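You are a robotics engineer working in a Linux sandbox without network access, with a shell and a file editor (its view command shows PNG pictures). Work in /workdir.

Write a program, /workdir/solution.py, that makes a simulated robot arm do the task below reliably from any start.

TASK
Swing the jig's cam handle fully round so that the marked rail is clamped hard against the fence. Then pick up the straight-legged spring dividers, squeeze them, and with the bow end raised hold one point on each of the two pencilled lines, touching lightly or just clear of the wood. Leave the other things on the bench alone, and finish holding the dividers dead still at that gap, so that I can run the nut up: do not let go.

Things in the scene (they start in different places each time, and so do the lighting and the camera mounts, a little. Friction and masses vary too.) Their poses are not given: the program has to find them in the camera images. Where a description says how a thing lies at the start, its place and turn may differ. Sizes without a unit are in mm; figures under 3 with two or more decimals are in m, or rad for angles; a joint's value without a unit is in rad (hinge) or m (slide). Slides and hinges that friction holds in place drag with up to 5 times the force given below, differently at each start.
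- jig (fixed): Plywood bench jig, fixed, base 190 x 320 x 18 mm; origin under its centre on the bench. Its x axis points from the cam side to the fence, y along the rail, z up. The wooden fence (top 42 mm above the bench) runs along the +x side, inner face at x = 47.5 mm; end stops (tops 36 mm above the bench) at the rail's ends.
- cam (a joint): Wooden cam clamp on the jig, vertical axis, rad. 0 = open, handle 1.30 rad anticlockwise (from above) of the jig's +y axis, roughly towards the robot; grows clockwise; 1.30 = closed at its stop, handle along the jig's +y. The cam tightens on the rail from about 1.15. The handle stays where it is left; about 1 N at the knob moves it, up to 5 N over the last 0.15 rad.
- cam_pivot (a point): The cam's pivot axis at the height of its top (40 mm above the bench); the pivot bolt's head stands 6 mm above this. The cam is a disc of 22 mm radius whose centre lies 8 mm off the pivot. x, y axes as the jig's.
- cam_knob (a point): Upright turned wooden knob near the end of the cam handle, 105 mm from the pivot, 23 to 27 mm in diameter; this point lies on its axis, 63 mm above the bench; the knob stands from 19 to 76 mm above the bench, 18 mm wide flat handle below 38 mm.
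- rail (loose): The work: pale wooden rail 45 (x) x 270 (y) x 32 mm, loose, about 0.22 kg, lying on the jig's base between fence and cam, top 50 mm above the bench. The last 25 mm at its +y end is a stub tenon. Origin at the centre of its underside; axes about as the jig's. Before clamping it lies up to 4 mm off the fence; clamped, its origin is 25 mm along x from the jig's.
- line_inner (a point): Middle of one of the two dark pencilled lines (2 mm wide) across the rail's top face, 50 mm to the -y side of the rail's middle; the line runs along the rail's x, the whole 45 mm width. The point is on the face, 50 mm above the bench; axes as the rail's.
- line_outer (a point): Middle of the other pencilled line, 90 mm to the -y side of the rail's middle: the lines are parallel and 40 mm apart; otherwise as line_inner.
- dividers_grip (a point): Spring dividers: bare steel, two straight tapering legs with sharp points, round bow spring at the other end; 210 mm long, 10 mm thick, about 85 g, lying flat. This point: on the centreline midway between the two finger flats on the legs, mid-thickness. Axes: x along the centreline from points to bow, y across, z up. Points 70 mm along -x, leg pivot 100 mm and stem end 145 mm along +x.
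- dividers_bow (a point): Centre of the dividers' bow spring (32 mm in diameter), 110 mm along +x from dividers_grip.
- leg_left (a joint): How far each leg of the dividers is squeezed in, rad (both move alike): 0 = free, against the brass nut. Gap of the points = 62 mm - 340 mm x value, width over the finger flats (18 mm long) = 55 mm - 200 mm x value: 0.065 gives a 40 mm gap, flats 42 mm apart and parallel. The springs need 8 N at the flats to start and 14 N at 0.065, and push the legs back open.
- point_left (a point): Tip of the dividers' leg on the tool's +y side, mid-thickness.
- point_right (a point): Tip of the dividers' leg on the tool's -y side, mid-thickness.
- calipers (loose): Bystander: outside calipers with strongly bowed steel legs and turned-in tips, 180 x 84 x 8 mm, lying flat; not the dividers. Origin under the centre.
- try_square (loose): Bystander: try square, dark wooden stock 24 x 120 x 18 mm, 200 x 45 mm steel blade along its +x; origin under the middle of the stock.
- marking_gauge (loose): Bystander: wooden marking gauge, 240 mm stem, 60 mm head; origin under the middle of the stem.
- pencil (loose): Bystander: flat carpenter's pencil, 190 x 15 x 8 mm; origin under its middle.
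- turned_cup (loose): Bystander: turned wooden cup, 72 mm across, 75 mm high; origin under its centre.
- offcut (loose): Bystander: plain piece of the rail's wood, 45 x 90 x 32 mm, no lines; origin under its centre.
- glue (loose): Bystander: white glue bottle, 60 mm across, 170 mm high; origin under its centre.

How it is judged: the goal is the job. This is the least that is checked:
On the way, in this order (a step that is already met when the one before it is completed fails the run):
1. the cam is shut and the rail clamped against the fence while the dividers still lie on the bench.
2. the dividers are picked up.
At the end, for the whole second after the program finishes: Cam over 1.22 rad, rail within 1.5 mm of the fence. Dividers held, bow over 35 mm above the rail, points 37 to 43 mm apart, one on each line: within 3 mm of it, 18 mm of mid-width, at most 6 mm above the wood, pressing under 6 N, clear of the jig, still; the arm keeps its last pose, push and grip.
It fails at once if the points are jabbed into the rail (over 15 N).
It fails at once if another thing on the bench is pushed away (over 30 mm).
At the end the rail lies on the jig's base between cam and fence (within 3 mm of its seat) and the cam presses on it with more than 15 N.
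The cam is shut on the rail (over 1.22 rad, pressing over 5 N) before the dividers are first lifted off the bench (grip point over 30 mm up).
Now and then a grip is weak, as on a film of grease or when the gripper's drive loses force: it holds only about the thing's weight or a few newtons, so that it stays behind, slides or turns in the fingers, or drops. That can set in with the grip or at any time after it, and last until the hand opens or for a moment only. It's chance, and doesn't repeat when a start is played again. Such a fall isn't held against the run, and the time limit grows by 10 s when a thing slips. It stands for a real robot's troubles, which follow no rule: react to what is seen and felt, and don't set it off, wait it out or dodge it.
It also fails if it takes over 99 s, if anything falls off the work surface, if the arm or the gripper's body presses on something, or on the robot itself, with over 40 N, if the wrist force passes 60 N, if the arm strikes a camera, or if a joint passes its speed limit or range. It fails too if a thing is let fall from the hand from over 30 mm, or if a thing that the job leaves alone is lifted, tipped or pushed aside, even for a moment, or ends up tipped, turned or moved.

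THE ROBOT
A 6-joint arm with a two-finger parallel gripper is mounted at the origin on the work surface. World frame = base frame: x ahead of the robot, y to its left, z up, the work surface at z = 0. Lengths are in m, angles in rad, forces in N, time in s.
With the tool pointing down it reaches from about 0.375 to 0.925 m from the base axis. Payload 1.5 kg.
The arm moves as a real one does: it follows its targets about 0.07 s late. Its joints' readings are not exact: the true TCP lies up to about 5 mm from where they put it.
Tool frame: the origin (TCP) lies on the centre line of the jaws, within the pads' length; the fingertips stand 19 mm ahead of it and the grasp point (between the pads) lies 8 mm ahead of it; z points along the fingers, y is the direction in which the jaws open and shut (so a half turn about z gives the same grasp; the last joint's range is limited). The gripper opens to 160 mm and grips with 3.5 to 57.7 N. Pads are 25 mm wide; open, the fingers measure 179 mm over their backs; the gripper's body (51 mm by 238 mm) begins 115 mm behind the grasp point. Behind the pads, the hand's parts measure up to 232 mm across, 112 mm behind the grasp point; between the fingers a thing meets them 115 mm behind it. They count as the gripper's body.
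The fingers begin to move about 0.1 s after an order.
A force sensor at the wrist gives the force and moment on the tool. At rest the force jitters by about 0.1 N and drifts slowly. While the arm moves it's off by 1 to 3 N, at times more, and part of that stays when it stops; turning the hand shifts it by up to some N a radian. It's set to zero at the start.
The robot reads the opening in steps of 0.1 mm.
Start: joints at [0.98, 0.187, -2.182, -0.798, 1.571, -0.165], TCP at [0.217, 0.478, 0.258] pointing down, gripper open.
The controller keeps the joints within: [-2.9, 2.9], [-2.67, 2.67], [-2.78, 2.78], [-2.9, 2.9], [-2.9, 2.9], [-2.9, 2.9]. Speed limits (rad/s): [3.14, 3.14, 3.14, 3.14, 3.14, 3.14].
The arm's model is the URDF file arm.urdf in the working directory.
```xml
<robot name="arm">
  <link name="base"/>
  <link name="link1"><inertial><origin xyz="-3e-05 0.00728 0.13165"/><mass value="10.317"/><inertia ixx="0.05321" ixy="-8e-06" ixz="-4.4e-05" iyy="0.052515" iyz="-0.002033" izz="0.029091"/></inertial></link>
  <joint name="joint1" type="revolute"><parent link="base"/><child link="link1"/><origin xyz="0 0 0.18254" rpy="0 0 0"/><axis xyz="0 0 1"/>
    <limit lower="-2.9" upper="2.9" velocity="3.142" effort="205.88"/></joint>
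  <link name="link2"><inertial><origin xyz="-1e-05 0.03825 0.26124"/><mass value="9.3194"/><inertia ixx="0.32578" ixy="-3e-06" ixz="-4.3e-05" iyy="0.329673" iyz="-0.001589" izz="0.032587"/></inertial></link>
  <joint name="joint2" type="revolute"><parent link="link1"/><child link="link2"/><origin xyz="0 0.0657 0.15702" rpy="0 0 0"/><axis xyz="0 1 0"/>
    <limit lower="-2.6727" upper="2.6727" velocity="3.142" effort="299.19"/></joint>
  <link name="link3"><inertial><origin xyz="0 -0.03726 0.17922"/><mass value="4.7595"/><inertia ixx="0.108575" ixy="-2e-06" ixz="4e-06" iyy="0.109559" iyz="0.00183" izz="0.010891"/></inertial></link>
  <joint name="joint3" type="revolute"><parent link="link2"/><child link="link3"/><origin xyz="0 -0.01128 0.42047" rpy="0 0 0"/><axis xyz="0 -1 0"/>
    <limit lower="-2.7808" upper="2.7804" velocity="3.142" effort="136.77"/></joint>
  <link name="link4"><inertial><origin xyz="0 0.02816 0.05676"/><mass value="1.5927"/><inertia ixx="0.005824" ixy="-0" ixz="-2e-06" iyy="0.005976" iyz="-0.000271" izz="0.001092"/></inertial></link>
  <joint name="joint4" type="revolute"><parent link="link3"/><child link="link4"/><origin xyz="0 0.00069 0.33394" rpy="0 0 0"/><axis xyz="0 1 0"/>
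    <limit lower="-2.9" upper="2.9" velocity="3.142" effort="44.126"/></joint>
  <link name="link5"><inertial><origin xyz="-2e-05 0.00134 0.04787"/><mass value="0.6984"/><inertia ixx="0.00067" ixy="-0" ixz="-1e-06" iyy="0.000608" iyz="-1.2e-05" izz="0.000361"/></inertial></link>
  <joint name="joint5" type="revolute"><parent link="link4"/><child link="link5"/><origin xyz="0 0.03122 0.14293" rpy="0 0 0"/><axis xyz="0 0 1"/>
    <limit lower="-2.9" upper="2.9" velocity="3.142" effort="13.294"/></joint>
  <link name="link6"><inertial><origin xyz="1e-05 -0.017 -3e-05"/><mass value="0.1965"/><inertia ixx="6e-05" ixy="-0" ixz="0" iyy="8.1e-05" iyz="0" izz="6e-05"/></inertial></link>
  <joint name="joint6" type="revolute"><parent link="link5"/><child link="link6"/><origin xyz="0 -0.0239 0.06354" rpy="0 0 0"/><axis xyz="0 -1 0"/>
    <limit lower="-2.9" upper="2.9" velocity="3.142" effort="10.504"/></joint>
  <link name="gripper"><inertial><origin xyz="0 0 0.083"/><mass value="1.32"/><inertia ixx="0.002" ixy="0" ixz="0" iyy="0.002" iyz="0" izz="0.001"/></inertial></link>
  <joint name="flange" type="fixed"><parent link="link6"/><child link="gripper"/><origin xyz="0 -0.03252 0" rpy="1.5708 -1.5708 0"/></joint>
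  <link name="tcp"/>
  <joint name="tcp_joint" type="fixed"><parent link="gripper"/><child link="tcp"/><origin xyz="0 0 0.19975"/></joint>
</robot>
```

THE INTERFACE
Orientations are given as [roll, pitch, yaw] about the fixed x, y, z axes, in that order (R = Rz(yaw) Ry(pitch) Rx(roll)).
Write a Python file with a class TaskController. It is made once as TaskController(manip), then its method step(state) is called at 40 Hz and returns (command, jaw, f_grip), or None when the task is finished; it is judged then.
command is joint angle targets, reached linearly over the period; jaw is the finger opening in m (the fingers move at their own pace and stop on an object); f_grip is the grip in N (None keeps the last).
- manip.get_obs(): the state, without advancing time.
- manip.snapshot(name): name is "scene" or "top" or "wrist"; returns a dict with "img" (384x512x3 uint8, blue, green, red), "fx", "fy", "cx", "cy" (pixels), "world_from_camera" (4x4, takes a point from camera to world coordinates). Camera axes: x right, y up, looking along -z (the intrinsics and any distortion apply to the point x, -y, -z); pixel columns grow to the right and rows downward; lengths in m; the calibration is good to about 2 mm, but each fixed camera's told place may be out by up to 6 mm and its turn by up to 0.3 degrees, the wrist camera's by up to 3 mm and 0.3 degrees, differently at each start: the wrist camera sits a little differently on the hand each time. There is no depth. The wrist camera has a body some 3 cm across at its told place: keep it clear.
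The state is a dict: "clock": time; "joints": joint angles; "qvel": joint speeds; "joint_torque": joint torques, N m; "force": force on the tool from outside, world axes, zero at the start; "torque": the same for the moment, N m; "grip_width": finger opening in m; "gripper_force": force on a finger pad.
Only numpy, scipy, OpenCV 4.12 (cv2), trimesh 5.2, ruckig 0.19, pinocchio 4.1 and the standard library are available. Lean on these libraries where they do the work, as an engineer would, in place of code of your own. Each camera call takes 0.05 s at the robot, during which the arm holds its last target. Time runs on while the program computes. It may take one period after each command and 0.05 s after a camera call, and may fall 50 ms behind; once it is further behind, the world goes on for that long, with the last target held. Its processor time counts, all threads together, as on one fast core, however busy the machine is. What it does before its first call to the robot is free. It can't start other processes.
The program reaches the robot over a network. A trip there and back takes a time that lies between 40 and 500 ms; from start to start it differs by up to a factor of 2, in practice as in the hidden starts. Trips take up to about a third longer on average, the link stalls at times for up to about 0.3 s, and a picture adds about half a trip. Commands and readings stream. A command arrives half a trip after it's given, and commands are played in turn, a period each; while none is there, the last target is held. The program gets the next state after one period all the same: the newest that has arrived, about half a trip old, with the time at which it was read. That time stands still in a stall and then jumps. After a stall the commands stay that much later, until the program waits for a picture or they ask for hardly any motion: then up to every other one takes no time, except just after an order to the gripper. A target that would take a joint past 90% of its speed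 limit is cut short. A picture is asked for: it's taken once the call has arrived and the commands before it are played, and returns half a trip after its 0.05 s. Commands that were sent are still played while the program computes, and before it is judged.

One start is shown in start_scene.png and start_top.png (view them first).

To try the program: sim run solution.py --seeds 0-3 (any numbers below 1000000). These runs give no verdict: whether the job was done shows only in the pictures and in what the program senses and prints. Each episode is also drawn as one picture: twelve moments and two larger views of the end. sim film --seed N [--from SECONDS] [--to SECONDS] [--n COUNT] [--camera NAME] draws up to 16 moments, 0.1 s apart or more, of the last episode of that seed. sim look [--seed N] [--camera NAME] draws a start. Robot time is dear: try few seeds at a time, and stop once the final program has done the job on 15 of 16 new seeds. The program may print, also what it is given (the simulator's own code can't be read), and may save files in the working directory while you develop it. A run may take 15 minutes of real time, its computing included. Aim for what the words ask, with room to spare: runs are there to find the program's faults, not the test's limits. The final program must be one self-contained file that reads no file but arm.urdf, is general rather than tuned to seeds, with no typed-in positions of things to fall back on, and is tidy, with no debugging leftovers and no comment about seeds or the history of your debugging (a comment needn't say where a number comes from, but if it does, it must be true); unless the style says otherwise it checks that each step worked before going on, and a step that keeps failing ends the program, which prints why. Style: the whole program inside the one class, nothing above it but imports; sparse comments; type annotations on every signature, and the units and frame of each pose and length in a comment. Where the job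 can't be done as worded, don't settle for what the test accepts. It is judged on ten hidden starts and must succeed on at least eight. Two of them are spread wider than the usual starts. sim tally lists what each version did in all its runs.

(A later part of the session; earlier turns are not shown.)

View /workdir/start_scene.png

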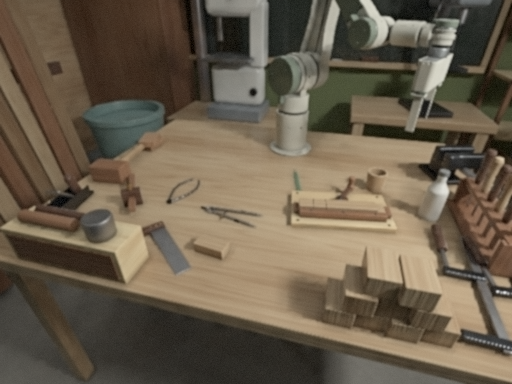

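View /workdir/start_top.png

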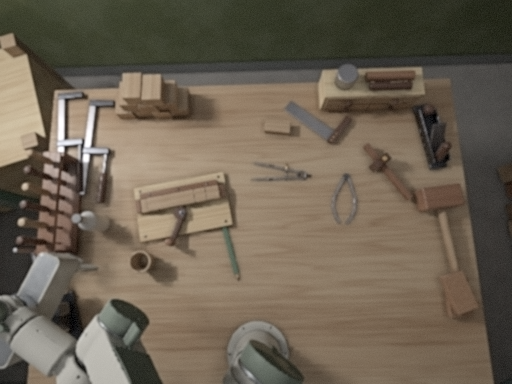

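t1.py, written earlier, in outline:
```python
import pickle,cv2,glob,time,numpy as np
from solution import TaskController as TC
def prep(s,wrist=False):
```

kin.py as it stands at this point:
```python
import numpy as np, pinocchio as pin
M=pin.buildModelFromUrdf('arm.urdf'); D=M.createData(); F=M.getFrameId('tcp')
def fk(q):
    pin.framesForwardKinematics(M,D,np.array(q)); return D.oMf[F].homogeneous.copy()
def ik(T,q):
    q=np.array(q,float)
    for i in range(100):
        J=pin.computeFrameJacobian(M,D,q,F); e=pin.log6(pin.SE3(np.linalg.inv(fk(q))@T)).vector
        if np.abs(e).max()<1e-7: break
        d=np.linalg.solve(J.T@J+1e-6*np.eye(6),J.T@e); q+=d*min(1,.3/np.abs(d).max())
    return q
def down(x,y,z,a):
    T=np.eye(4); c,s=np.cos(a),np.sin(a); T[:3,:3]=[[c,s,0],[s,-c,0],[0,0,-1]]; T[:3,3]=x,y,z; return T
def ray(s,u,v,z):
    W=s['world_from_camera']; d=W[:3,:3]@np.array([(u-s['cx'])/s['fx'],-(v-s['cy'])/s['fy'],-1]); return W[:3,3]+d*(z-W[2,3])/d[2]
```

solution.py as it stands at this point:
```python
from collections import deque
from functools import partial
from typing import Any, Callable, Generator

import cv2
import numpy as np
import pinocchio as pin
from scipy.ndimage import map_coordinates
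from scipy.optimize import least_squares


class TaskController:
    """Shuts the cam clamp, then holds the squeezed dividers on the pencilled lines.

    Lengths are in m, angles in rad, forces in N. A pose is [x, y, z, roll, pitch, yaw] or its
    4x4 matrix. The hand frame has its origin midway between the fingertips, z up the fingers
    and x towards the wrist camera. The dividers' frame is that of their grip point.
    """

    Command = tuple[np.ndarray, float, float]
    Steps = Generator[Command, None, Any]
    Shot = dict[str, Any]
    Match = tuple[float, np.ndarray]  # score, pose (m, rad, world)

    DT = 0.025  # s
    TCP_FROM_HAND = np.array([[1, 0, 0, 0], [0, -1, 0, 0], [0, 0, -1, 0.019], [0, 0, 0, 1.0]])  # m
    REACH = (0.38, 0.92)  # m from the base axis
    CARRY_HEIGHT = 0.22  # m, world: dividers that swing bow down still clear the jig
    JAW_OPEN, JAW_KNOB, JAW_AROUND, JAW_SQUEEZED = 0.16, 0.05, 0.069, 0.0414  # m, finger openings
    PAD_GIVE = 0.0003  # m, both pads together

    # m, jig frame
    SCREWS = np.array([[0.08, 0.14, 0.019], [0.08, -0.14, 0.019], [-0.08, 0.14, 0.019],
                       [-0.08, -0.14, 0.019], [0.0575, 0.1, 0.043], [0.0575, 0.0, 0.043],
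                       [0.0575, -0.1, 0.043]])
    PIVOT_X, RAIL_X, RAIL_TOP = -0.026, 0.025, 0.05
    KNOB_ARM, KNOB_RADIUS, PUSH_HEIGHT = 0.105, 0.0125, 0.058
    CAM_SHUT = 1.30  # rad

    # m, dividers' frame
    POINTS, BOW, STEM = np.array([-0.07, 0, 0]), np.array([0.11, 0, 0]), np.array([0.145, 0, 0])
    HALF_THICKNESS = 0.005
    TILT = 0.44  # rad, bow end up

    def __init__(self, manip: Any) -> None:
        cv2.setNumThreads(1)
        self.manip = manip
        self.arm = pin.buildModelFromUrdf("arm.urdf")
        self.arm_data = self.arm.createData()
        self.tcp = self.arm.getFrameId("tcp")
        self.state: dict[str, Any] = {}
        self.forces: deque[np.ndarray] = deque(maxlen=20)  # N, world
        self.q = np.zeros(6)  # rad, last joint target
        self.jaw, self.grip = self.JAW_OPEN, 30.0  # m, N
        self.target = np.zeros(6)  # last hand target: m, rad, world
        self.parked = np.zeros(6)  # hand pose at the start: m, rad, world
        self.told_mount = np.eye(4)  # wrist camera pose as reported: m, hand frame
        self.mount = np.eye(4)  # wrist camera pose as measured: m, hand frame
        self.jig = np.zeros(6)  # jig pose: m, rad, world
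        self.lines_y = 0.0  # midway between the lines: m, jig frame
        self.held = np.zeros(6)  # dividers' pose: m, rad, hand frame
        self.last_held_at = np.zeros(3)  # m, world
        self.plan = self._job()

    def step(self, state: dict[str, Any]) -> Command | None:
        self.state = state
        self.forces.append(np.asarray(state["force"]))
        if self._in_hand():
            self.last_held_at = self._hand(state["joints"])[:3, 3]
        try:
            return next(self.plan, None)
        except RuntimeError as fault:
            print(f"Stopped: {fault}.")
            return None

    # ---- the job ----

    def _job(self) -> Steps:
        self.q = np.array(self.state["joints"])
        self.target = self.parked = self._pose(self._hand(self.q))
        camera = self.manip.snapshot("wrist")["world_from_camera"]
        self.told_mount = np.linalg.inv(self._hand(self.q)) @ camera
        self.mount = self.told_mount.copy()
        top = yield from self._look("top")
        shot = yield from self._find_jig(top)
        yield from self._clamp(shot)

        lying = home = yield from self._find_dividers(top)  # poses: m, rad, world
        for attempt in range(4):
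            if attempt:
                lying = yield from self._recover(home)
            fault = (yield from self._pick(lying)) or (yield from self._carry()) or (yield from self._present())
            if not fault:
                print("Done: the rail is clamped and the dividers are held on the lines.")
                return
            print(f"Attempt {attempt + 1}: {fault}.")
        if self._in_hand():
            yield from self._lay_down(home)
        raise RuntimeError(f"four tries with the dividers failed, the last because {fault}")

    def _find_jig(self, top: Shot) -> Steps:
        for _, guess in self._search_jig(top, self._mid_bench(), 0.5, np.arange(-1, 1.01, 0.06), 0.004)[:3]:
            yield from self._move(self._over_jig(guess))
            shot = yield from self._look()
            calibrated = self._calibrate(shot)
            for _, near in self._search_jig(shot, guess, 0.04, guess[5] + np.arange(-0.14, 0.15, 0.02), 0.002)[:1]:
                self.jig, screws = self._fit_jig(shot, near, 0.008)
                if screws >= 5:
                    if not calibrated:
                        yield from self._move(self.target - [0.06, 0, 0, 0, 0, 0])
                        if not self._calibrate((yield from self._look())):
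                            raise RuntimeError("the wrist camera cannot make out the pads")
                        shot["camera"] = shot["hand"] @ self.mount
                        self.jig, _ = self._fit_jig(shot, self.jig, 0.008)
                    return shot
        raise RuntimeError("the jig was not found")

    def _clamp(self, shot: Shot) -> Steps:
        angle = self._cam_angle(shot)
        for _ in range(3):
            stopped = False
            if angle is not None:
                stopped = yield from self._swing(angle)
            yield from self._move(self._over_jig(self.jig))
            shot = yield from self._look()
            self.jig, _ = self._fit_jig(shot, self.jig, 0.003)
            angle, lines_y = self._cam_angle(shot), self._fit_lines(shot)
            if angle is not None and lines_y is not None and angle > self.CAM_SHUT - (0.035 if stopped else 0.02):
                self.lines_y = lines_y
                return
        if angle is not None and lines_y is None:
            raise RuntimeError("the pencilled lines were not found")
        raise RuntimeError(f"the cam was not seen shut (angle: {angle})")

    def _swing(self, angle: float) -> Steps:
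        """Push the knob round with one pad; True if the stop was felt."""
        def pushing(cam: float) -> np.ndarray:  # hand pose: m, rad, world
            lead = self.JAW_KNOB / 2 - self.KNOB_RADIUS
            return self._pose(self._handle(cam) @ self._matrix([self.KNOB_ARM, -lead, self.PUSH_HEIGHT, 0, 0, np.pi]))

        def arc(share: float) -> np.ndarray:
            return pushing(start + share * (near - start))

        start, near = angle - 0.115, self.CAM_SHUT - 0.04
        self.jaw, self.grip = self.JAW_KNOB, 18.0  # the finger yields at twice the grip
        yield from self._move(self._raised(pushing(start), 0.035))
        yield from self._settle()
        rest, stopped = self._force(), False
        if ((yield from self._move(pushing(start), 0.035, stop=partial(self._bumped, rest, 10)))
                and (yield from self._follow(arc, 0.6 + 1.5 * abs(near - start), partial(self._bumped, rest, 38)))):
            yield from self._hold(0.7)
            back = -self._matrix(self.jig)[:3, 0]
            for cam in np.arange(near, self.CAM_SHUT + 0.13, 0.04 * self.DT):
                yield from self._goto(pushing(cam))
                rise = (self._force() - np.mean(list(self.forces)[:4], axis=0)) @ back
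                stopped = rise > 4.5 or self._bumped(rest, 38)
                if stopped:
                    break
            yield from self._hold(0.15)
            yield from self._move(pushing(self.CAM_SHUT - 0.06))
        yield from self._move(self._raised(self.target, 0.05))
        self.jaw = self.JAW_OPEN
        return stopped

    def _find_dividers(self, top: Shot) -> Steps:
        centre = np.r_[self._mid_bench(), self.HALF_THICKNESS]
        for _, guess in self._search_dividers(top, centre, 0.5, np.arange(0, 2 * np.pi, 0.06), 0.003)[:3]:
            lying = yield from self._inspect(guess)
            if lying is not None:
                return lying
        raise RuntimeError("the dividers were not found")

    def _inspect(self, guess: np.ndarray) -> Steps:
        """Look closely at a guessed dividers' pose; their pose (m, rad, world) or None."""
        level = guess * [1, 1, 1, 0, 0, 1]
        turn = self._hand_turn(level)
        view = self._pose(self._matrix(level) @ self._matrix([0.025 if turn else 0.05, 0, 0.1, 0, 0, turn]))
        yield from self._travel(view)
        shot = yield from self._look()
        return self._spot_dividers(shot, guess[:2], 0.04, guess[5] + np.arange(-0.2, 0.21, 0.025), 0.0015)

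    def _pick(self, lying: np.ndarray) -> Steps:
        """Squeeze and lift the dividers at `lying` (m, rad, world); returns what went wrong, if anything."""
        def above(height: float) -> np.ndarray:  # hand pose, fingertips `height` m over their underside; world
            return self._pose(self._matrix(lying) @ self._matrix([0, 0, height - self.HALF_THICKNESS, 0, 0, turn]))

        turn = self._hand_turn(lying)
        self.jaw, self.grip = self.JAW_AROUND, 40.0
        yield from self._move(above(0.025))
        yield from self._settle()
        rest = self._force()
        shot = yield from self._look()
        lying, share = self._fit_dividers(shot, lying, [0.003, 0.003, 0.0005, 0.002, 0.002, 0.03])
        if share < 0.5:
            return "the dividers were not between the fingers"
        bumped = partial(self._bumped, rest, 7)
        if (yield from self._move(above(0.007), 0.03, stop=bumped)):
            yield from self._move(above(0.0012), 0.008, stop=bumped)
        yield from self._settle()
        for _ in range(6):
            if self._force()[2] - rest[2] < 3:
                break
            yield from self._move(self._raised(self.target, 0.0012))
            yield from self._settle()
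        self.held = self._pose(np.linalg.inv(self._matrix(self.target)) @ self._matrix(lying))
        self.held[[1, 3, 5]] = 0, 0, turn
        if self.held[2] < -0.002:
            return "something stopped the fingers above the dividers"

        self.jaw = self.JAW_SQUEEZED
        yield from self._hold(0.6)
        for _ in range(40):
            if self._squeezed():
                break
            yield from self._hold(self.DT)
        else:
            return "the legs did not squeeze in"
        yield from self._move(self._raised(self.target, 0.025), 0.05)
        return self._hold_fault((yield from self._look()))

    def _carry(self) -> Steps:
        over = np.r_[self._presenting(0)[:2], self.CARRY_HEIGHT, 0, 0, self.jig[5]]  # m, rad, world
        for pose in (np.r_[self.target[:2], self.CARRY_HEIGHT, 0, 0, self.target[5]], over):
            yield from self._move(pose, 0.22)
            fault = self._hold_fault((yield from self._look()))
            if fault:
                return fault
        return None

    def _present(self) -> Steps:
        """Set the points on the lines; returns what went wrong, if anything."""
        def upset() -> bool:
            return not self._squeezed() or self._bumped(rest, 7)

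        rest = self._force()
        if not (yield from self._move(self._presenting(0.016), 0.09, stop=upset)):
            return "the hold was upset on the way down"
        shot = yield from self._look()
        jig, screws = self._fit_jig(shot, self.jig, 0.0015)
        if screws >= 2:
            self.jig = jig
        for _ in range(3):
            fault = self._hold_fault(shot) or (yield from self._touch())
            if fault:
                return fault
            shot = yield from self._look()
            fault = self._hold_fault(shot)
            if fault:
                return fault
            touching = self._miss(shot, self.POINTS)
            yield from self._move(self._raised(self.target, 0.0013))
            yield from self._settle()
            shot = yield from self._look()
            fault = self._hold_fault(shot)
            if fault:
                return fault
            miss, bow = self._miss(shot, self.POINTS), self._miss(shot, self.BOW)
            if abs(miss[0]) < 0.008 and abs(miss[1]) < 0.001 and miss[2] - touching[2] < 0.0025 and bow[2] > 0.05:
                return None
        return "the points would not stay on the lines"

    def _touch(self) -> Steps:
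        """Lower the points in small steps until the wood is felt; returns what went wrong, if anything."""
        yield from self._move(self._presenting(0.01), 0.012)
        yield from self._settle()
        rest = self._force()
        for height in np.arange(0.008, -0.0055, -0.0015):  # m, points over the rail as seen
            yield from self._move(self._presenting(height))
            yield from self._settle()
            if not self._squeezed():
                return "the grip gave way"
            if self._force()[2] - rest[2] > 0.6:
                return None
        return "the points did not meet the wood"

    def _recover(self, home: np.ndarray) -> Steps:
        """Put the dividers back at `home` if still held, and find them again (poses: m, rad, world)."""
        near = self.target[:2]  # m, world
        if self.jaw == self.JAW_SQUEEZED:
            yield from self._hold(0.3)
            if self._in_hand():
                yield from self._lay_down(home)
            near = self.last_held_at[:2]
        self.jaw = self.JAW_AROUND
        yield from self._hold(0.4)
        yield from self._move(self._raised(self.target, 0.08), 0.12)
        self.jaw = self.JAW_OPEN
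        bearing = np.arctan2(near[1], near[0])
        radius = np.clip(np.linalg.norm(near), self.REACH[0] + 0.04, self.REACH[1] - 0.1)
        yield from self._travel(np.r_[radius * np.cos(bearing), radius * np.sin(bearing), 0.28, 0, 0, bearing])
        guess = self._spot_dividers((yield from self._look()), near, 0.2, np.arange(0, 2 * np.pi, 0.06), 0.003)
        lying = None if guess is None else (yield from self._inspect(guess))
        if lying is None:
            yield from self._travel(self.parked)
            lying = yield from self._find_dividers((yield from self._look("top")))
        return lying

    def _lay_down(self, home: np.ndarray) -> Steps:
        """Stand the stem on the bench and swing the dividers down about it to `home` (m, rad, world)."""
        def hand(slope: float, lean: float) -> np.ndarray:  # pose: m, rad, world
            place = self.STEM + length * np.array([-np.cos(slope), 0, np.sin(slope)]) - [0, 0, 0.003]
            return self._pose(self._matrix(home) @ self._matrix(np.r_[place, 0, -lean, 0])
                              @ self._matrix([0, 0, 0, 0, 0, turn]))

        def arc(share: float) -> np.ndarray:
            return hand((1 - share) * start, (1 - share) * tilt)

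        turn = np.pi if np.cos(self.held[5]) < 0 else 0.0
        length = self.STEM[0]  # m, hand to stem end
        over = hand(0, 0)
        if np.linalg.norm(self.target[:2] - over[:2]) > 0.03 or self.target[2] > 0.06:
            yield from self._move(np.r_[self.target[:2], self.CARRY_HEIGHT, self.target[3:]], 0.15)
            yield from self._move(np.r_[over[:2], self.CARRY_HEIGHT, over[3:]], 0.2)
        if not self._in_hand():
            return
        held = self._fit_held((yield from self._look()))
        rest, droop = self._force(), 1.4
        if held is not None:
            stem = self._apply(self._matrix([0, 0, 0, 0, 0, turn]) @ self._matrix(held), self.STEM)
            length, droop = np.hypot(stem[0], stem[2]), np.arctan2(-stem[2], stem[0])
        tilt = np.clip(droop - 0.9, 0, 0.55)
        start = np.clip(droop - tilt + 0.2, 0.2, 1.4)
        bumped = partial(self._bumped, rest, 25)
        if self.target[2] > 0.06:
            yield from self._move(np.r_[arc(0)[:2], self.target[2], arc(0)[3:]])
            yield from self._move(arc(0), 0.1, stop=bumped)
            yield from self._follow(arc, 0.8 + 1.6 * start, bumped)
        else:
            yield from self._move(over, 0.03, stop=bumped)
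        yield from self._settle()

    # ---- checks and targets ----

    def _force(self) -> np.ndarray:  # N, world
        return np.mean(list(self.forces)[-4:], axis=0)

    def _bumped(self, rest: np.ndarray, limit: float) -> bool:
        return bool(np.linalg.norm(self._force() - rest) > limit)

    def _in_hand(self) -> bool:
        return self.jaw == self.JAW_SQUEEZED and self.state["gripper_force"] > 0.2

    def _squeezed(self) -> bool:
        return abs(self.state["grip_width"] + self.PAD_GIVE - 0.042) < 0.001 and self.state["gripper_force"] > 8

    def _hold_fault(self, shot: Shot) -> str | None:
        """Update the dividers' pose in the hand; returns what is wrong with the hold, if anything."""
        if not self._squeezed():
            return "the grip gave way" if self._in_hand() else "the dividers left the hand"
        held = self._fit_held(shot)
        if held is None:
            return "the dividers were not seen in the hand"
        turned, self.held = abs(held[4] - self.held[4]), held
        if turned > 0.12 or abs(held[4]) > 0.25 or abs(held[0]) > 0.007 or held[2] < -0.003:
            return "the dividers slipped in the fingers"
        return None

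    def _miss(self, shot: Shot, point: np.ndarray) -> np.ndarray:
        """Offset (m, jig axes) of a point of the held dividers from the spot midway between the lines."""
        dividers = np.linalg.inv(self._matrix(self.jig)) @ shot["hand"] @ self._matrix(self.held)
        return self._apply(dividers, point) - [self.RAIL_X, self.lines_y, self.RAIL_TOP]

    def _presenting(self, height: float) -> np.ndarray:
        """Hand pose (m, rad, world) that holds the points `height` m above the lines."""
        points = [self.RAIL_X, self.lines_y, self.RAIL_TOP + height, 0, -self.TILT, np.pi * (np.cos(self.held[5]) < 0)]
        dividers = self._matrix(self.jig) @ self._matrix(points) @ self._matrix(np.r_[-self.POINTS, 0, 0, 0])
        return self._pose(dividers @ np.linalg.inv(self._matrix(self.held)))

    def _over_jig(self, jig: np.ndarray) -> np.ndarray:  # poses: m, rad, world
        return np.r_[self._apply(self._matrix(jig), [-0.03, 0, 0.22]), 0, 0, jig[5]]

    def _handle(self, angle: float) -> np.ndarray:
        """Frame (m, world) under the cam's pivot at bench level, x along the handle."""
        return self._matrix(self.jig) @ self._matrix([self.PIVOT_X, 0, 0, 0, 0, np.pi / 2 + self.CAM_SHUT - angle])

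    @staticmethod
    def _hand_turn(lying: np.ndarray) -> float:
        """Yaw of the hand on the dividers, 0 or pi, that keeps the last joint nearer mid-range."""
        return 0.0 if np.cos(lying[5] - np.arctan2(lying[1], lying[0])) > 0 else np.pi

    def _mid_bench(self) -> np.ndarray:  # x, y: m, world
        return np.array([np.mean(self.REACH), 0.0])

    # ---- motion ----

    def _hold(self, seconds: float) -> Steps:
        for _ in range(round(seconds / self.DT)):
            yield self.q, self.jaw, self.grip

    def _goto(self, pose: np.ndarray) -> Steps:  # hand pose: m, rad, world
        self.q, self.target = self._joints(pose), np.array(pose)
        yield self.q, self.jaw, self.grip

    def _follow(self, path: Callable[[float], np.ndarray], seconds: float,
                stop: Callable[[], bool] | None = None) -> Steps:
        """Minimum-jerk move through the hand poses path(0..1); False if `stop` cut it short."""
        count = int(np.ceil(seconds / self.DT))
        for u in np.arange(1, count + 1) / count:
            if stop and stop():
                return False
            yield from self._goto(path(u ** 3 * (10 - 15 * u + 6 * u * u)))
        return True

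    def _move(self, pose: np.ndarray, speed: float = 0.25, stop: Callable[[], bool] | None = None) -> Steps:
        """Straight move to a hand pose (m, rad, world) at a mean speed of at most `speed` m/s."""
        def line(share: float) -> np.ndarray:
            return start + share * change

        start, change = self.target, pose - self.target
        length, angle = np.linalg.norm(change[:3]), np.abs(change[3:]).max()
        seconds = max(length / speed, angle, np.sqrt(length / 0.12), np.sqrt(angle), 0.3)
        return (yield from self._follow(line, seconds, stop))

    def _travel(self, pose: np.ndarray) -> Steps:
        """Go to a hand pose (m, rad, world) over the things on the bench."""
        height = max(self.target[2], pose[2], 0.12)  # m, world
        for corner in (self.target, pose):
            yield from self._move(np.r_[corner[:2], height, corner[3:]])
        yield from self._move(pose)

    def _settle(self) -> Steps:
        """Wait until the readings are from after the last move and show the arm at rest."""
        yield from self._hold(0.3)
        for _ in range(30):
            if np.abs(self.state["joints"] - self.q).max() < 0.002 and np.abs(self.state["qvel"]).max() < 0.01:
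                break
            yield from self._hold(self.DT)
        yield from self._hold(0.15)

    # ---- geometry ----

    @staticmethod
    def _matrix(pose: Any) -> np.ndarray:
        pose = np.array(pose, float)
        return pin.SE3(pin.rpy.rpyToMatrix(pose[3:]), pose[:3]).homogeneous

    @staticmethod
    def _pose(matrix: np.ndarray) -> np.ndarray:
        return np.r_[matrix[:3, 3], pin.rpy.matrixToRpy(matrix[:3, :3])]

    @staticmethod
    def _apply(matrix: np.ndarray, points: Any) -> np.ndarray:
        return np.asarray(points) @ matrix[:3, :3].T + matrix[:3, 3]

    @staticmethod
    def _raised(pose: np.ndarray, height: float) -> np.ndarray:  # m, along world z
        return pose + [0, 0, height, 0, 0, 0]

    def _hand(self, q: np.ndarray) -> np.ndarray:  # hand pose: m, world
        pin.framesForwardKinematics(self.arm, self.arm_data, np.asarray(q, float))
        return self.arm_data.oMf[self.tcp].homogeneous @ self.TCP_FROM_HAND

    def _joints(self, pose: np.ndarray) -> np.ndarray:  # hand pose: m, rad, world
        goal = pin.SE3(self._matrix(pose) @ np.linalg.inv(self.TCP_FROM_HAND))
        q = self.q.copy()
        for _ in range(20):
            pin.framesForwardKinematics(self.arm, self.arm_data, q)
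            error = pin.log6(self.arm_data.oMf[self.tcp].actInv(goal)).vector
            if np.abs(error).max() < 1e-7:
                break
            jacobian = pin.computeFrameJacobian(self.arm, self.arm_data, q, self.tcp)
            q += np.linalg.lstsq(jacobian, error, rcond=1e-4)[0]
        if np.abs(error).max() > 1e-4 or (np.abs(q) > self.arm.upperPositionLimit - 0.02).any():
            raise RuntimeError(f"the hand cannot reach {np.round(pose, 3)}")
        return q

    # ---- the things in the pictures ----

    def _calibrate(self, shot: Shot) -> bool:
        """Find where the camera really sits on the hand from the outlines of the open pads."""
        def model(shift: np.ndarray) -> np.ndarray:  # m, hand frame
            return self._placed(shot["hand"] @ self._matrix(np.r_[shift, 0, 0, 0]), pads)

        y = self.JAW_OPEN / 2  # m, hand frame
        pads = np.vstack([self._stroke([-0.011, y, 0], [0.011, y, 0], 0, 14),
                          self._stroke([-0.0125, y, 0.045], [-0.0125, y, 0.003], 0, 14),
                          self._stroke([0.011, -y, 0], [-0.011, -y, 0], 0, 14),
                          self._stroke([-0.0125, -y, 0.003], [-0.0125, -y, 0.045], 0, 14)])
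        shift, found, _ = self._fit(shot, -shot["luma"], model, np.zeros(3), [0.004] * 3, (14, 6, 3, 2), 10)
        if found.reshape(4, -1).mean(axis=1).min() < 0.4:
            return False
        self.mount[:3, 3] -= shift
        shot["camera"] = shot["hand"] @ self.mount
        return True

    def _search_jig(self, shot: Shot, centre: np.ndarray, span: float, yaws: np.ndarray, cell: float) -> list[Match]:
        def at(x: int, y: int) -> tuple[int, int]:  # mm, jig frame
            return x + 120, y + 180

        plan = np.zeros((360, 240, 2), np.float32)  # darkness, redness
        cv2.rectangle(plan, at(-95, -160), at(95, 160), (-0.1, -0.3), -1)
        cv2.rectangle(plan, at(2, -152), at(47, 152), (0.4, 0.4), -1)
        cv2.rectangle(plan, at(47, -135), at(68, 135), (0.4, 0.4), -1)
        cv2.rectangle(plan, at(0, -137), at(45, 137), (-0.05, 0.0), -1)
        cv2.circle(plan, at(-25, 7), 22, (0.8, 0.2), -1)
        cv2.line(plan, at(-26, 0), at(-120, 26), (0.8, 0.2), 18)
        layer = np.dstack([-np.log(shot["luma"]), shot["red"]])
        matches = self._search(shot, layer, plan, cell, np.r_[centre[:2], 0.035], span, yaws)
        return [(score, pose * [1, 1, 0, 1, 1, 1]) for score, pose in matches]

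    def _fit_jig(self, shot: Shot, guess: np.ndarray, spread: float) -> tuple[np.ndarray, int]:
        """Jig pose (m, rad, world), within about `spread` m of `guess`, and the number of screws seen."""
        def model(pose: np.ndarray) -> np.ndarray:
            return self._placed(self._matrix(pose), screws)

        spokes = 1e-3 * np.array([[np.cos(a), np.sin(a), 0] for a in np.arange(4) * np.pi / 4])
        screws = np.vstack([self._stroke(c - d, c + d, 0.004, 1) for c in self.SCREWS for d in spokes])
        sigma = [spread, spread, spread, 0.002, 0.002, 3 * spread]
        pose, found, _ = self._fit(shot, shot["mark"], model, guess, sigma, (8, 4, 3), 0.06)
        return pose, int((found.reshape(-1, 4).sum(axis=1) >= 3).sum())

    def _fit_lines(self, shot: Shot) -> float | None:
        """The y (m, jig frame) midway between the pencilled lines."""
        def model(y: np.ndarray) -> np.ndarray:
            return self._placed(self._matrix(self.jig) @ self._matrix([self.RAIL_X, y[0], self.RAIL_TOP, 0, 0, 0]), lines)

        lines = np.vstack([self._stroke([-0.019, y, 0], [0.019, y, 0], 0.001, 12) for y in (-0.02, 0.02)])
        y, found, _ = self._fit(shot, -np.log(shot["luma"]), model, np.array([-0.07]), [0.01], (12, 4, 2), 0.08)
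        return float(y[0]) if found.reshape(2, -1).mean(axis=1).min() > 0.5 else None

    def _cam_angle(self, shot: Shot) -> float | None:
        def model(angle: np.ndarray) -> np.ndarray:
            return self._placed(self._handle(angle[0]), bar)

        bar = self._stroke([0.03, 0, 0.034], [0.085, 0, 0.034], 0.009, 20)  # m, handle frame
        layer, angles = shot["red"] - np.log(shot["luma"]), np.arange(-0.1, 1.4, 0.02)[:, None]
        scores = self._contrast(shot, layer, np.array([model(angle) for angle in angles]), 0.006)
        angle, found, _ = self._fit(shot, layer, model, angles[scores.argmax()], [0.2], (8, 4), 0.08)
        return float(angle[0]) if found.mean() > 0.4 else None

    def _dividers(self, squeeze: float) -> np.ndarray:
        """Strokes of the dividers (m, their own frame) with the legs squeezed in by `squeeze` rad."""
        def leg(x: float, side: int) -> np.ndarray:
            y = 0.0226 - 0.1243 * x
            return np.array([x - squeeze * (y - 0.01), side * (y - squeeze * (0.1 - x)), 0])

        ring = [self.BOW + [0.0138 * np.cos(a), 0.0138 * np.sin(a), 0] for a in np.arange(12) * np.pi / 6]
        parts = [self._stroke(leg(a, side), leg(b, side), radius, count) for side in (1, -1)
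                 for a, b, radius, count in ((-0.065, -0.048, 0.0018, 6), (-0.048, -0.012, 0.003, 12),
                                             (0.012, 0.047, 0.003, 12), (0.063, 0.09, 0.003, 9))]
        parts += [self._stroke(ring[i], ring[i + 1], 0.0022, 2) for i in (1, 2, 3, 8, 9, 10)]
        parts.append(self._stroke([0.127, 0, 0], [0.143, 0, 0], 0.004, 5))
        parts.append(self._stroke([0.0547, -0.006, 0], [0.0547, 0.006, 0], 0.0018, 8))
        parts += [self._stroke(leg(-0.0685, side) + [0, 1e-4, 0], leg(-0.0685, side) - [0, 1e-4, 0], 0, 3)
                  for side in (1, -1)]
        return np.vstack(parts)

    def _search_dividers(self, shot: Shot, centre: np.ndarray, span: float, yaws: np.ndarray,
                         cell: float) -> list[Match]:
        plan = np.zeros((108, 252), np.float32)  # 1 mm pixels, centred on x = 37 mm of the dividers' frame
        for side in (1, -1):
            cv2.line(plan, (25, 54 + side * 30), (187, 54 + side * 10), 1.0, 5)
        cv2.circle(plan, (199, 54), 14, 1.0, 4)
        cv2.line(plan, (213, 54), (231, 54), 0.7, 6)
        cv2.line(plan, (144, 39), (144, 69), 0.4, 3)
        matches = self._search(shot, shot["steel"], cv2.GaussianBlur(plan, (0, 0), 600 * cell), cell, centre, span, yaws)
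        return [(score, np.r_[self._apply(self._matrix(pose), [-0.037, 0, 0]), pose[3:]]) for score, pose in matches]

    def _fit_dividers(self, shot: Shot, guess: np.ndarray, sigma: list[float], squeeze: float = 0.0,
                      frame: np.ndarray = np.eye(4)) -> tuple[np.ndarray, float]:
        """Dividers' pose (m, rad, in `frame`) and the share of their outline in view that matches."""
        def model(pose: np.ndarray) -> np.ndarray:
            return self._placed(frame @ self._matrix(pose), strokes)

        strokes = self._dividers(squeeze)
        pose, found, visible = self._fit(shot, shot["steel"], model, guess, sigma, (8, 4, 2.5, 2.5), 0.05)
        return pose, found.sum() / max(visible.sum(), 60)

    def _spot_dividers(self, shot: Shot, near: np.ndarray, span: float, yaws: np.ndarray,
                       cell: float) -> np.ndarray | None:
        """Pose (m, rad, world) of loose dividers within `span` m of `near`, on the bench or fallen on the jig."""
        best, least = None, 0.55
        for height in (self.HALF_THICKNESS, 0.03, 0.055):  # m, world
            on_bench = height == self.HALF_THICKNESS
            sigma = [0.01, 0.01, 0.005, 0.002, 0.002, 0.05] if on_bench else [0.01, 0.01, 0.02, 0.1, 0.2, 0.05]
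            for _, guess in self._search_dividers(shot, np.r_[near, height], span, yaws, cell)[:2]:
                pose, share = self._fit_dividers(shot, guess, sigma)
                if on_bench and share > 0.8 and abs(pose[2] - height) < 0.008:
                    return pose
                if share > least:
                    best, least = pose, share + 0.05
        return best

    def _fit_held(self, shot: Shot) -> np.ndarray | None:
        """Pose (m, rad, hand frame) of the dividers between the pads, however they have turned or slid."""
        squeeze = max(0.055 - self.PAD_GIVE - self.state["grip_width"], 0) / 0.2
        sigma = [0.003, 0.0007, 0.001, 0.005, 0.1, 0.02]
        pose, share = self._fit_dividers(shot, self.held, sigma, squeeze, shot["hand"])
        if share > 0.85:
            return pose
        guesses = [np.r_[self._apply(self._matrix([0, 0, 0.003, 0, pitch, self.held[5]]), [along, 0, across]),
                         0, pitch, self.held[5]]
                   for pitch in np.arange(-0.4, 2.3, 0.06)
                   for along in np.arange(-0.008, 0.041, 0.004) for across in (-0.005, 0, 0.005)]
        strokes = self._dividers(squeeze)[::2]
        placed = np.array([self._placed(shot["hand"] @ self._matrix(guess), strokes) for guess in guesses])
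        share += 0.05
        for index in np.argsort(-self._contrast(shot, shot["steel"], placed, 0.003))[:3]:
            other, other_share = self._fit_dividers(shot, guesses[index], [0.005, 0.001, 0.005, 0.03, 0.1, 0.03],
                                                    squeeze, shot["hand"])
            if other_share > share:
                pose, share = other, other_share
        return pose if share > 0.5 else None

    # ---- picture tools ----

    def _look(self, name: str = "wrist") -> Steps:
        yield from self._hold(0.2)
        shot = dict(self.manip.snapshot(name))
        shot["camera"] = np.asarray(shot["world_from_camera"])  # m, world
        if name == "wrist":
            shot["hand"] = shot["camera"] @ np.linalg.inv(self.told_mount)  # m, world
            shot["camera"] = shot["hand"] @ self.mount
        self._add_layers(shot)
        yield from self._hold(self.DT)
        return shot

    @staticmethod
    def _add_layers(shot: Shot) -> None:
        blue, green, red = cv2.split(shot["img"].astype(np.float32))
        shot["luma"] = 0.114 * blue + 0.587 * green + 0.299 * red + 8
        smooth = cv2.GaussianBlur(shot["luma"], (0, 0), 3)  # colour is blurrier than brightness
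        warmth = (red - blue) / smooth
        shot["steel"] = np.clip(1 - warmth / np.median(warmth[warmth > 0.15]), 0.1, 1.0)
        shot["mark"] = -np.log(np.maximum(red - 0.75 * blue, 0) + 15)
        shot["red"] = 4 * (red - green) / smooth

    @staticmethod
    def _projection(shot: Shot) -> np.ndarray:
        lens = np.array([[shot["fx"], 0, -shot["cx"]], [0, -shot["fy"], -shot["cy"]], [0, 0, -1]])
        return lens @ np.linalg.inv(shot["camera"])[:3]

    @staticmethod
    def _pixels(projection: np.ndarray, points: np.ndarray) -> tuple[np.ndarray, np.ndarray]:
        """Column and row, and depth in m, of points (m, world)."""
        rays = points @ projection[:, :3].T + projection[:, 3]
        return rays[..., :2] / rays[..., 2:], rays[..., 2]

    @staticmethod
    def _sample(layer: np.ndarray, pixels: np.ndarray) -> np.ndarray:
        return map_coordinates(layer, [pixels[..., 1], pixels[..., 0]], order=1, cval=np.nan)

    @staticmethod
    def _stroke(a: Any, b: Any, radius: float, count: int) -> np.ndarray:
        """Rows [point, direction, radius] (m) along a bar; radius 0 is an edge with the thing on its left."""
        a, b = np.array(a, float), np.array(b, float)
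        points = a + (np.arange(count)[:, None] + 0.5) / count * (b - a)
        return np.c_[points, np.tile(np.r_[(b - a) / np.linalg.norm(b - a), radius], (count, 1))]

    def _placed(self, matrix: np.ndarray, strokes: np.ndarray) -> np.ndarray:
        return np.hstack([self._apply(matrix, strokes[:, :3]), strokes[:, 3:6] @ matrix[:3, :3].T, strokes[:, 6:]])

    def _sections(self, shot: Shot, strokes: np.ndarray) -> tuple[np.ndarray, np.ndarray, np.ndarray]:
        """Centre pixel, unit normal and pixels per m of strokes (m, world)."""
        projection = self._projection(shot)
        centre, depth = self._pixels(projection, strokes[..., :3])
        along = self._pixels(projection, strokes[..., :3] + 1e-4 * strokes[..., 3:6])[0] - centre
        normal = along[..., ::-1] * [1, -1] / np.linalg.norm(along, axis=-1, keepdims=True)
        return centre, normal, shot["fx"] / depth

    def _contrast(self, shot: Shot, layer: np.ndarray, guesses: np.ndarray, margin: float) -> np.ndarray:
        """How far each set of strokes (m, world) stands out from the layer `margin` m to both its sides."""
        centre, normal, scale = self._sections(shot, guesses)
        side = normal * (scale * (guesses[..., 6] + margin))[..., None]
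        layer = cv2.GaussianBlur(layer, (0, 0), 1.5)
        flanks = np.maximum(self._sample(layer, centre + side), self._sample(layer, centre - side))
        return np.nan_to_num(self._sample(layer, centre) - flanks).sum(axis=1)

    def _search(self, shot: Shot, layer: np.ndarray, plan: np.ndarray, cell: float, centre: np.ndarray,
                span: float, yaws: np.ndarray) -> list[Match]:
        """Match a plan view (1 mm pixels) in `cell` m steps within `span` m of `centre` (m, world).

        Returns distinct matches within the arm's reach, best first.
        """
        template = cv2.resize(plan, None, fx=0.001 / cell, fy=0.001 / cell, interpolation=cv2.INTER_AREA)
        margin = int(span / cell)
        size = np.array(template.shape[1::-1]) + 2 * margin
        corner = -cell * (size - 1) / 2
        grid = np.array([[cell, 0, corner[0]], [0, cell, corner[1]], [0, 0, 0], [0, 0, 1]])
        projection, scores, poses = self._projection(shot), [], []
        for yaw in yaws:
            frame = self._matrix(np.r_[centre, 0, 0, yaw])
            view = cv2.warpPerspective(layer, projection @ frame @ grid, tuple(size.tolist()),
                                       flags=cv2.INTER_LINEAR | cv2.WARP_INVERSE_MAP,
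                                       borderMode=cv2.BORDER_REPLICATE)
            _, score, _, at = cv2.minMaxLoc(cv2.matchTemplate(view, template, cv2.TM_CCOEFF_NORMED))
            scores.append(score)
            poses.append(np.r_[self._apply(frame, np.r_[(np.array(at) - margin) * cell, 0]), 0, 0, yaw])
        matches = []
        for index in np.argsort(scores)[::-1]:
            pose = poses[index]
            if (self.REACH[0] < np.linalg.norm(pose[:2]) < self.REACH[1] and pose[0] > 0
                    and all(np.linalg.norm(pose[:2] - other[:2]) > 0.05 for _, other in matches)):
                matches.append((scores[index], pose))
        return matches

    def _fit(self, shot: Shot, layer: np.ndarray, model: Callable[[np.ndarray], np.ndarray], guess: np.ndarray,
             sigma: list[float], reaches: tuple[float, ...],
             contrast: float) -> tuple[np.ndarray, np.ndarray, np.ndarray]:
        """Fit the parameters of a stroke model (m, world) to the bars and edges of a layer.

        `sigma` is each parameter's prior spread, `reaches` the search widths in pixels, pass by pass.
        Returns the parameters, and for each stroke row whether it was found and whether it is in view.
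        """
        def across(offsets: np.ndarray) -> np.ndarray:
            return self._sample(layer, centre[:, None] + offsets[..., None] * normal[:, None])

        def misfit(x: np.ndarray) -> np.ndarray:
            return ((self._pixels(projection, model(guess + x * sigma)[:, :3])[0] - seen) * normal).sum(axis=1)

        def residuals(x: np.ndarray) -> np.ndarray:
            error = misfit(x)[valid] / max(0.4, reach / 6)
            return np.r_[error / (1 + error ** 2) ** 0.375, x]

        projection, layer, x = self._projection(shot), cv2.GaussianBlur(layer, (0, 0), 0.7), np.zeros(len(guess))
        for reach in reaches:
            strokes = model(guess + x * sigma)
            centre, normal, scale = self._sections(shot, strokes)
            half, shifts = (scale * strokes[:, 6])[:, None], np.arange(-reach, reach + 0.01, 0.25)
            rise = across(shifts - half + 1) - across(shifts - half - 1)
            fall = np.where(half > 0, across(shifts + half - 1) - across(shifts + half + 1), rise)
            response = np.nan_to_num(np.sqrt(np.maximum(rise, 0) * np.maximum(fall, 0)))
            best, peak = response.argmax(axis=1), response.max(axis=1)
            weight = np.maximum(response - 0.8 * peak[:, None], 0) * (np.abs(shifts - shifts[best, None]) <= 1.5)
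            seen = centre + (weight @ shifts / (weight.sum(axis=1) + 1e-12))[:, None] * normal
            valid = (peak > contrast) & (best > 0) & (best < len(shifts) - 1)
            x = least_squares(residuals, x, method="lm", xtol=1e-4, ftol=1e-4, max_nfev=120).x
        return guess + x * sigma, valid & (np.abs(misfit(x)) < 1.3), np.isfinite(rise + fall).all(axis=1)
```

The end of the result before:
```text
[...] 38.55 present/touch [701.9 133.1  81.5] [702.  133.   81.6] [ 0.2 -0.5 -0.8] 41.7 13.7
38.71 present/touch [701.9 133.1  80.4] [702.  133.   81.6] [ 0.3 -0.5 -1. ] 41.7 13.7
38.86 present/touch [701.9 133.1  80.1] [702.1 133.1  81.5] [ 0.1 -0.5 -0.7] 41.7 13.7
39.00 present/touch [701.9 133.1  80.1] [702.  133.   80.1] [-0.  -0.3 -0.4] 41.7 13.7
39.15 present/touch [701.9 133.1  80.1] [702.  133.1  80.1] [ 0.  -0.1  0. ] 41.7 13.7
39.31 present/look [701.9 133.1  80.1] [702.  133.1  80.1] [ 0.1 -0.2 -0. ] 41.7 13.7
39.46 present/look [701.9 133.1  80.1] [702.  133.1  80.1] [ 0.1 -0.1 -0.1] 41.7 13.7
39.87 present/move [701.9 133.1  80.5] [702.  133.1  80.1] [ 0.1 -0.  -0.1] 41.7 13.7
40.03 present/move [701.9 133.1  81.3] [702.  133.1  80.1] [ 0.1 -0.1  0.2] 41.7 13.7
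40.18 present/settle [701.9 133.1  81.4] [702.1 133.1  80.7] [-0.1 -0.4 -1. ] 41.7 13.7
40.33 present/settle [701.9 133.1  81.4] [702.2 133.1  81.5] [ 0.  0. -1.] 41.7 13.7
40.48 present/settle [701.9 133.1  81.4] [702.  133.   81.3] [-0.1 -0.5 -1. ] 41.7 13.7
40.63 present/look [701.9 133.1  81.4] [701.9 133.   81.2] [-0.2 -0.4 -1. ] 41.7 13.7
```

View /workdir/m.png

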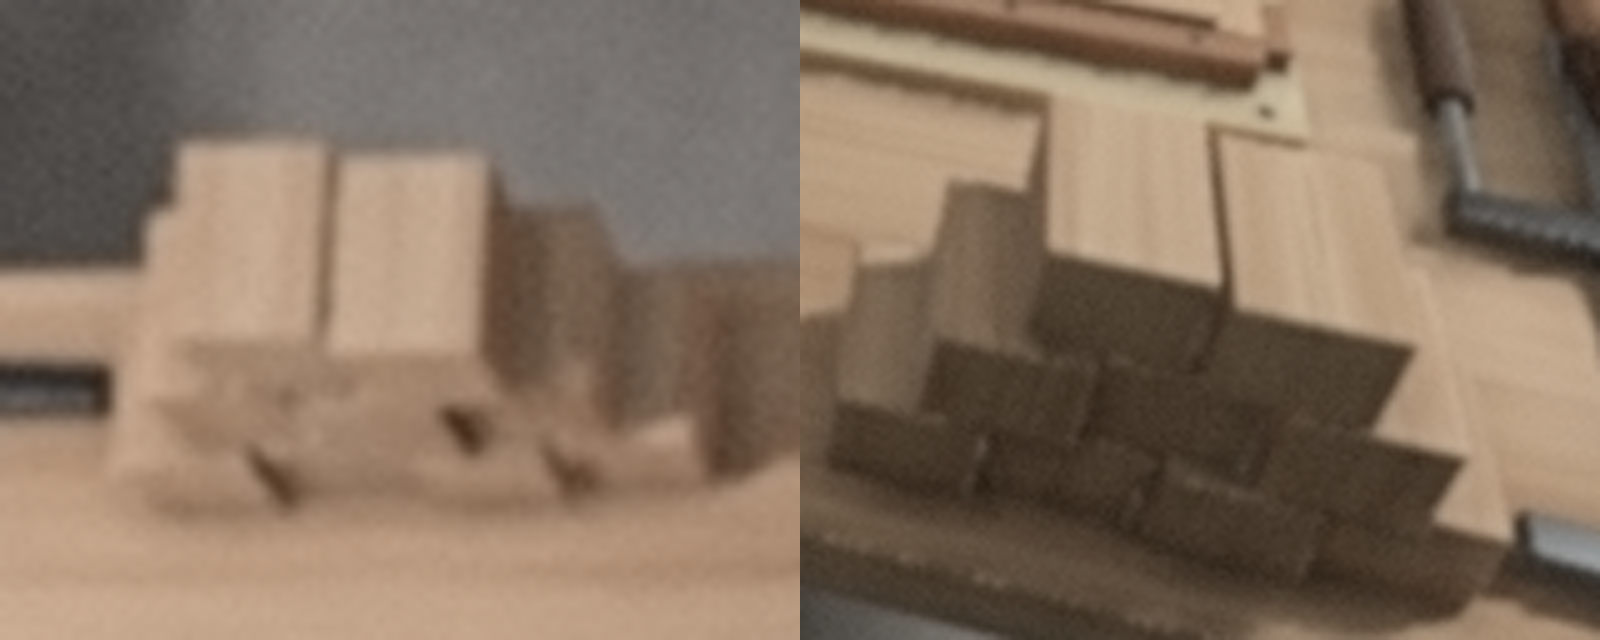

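```bash
cd /workdir; cat > t9.py <<'E'
from t1 import *
import kin
np.set_printoptions(precision=2,suppress=True,linewidth=200)
print(min((np.linalg.norm(kin.ray(st['top'],160.5,104,z)-kin.ray(st['scene'],359,249.5,z)),z,tuple(kin.ray(st['top'],160.5,104,z))) for z in np.arange(0,.25,.002)))
F=sorted(glob.glob('data/run_*'))
cases=[]
d=pickle.load(open(sorted(glob.glob('data/exp_*'))[0],'rb')); cases.append((d['shots'][5:7],np.array([.4705,-.1115,.0064,0,0,1.2297])))
for f,g in ((F[1],[.50979,-.3851,.007,0,0,3.89]),(F[2],[.50004,-.3147,.007,0,0,.6836])):
    d=pickle.load(open(f,'rb')); cases.append(([s for s in d['shots'] if 'inspect' in s['tag'] or s['tag'].startswith('pick')][:2],np.array(g)))
for S,g in cases:
  for s in S:
    c._add_layers(s); r=[]
    for sq,sy in ((1e-6,1e-6),(.004,1e-6),(.004,.0004)):
        def model(p):
            k=c._dividers(p[6]); k[:78,1]+=np.sign(k[:78,1])*p[7]; return c._placed(c._matrix(p[:6]),k)
        p,f,v=c._fit(s,s['steel'],model,np.r_[g,0,0],[.01,.01,.005,.002,.002,.05,sq,sy],(8,4,2.5,2.5),.05); r.append(p[[2,6,7]]*1e3)
    print(s['tag'],*r,f[-14:].astype(int))
E
python t9.py
```

```text
(np.float64(0.004032119647790825), np.float64(0.16), (np.float64(0.8242431526556503), np.float64(0.2914510140324676), np.float64(0.15999999999999992)))
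div [ 4.56  0.   -0.  ] [ 6.01  1.02 -0.  ] [ 6.15  0.41 -0.08] [1 1 1 1 1 1 1 1 1 1 1 0 0 0]
div2 [ 6.72 -0.    0.  ] [ 6.51 -0.61  0.  ] [6.36 0.86 0.17] [1 1 1 1 1 1 1 1 1 1 1 1 1 1]
find_dividers/inspect [ 8.15  0.   -0.  ] [ 8.85  0.84 -0.  ] [ 9.41 -0.14 -0.15] [1 1 1 1 1 1 1 1 1 1 1 1 1 1]
pick/look [ 8.61 -0.    0.  ] [ 8.21 -1.32  0.  ] [ 7.57 -0.87  0.1 ] [1 1 1 1 1 1 1 1 1 1 1 1 1 1]
find_dividers/inspect [ 3.4  0.  -0. ] [ 3.7   0.46 -0.  ] [ 4.41 -0.56 -0.16] [1 1 1 1 1 1 1 1 1 1 1 0 0 0]
pick/look [ 5.13  0.   -0.  ] [ 5.53  1.08 -0.  ] [ 5.92  0.09 -0.14] [1 1 1 1 1 1 1 1 1 1 1 1 1 1]
```

```bash
cd /workdir; python - <<'E'
s=open('solution.py').read()
def rep(a,b):
    global s
    assert s.count(a)==1,(a,s.count(a)); s=s.replace(a,b)
rep("TILT = 0.44","TILT = 0.6")
rep('''self._stroke([-0.011, y, 0], [0.011, y, 0], 0, 14)''','''self._stroke([-0.011, y, 0.002], [0.011, y, 0.002], 0, 14)''')
rep('''self._stroke([0.011, -y, 0], [-0.011, -y, 0], 0, 14)''','''self._stroke([0.011, -y, 0.002], [-0.011, -y, 0.002], 0, 14)''')
s=s.replace("y, 0.003], 0, 14)","y, 0.005], 0, 14)").replace("[-0.0125, -y, 0.003]","[-0.0125, -y, 0.005]")
rep('''layer, angles = shot["red"] - np.log(shot["luma"]), np.arange(-0.1, 1.4, 0.02)[:, None]''','''layer, angles = cv2.GaussianBlur(shot["red"], (0, 0), 1.5), np.arange(-0.1, 1.4, 0.02)[:, None]''')
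rep("[0.2], (8, 4), 0.08)","[0.2], (8, 4), 0.015)")
rep('self._fit(shot, shot["mark"], model, guess, sigma','self._fit(shot, shot["mark"], model, guess * [1, 1, 1, 0, 0, 1], sigma')
rep("        if screws >= 2:\n","        if screws:\n")
rep('''        """Yaw of the hand on the dividers, 0 or pi, that keeps the last joint nearer mid-range."""
        return 0.0 if np.cos(lying[5] - np.arctan2(lying[1], lying[0])) > 0 else np.pi
''','''        """Yaw of the hand on the dividers: pi, camera over the points, unless the last joint's range forbids it."""
        return 0.0 if np.cos(lying[5] - self._mid_yaw(lying)) > np.cos(0.5) else np.pi

    @staticmethod
    def _mid_yaw(place: np.ndarray) -> float:
        """Hand yaw that puts the last joint near mid-range with the hand at `place` (m, world)."""
        return float(np.arctan2(place[1], place[0])) - 0.17
''')
rep('''    @staticmethod
    def _hand_turn(lying''','''    def _hand_turn(self, lying''')
rep('''    @staticmethod
    def _pose(matrix: np.ndarray) -> np.ndarray:
        return np.r_[matrix[:3, 3], pin.rpy.matrixToRpy(matrix[:3, :3])]
''','''    def _pose(self, matrix: np.ndarray) -> np.ndarray:
        """The yaw is unwrapped so that a straight move stays within the last joint's range."""
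        roll, pitch, yaw = pin.rpy.matrixToRpy(matrix[:3, :3])
        middle = self._mid_yaw(matrix[:3, 3])
        return np.r_[matrix[:3, 3], roll, pitch, middle + (yaw - middle + np.pi) % (2 * np.pi) - np.pi]
''')
rep("max(self.target[2], pose[2], 0.12)","max(self.target[2], pose[2], 0.1)")
rep('''        for corner in (self.target, pose):
            yield from self._move(np.r_[corner[:2], height, corner[3:]])
        yield from self._move(pose)
''','''        for corner in (np.r_[self.target[:2], height, self.target[3:]], np.r_[pose[:2], height, pose[3:]], pose):
            if np.abs(corner - self.target).max() > 1e-6:
                yield from self._move(corner)
''')
old=s[s.index("        yield from self._move(above(0.025))"):s.index("        self.held = self._pose(np.linalg.inv(self._matrix(self.target))")]
new='''        if abs(above(0)[5] - self.target[5]) > 0.5:
            yield from self._move(above(0.1))
        yield from self._move(above(0.025))
        shot = yield from self._look()
        lying, share = self._fit_dividers(shot, lying, [0.003, 0.003, 0.002, 0.002, 0.002, 0.03])
        if share < 0.5:
            return "the dividers were not between the fingers"
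        yield from self._move(above(0.0065), 0.02, stop=partial(self._bumped, self._force(), 7))
        yield from self._settle()
        rest, on_bench = self._force(), lying[2] < 0.014
        for height in np.arange(0.0065, -0.005 if on_bench else 0.001, -0.003 * self.DT):
            yield from self._goto(above(height))
            if self._bumped(rest, 3):
                yield from self._hold(0.15)
                felt = self._hand(self.state["joints"])[2, 3]  # m, world
                yield from self._move(self._raised(self.target, felt + 0.001 - self.target[2]))
                break
        yield from self._settle()
'''
rep(old,new)
open('solution.py','w').write(s)
E
cat > t10.py <<'E'
from t1 import *
np.set_printoptions(precision=3,suppress=True,linewidth=200)
for f in sorted(glob.glob('data/run_*')):
    d=pickle.load(open(f,'rb')); r=[]
    for s in d['shots'][1:]:
        if s['tag'].startswith(('find_jig','clamp')):
            s['camera']=s['hand']@d['mount']; c._add_layers(s); c.jig,n=c._fit_jig(s,d['shots'][2]['jig'],.003); r.append((n,c._cam_angle(s)))
    print(r)
# reach of final poses
for x,y,a in ((.47,0,0),(.47,.35,-.3),(.47,-.05,.3),(.68,.36,.3),(.68,0,-.3)):
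  for turn in (0,np.pi):
    c.jig=np.array([x,y,0,0,0,a]); c.held=np.array([0,0,.004,0,0,turn]); c.lines_y=-.07; c.q=np.array(st['st']['joints']); c.target=c._pose(c._hand(c.q))
    try: list(c._move(c._presenting(0))); print(x,y,turn,c.q)
    except RuntimeError as e: print(x,y,turn,e)
E
python t10.py
```

```text
[(7, 0.36076444789694545), (7, 1.2657568069610357), (7, 1.2604689669233013), (7, 1.2569826176433474)]
[(7, 0.013841147735544082), (7, 1.3044062090584168)]
[(7, 0.07083039094803441), (7, 0.0704222889638839), (7, 0.06954952388849453), (7, 1.287326771537109)]
0.47 0 0 the hand cannot reach [ 0.362  0.242  0.172  0.001 -0.254  0.653]
0.47 0 3.141592653589793 [-0.264  0.551 -1.964 -0.361  1.423 -0.219]
0.47 0.35 0 [ 0.494  1.045 -2.306 -2.227  1.156  0.699]
0.47 0.35 3.141592653589793 [ 0.273  0.597 -1.922 -0.426  1.882  0.489]
0.47 -0.05 0 the hand cannot reach [ 0.373  0.226  0.171  0.001 -0.261  0.772]
0.47 -0.05 3.141592653589793 [-0.275  0.589 -1.939 -0.436  1.259 -0.491]
0.68 0.36 0 [ 0.28   1.165 -1.585 -1.779  1.582 -0.016]
0.68 0.36 3.141592653589793 [ 0.285  1.139 -0.691  0.341  1.562 -0.013]
0.68 0 0 [-0.224  1.105 -1.912 -2.045  1.528  0.063]
0.68 0 3.141592653589793 [-0.242  0.878 -1.257  0.036  1.603  0.048]
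```

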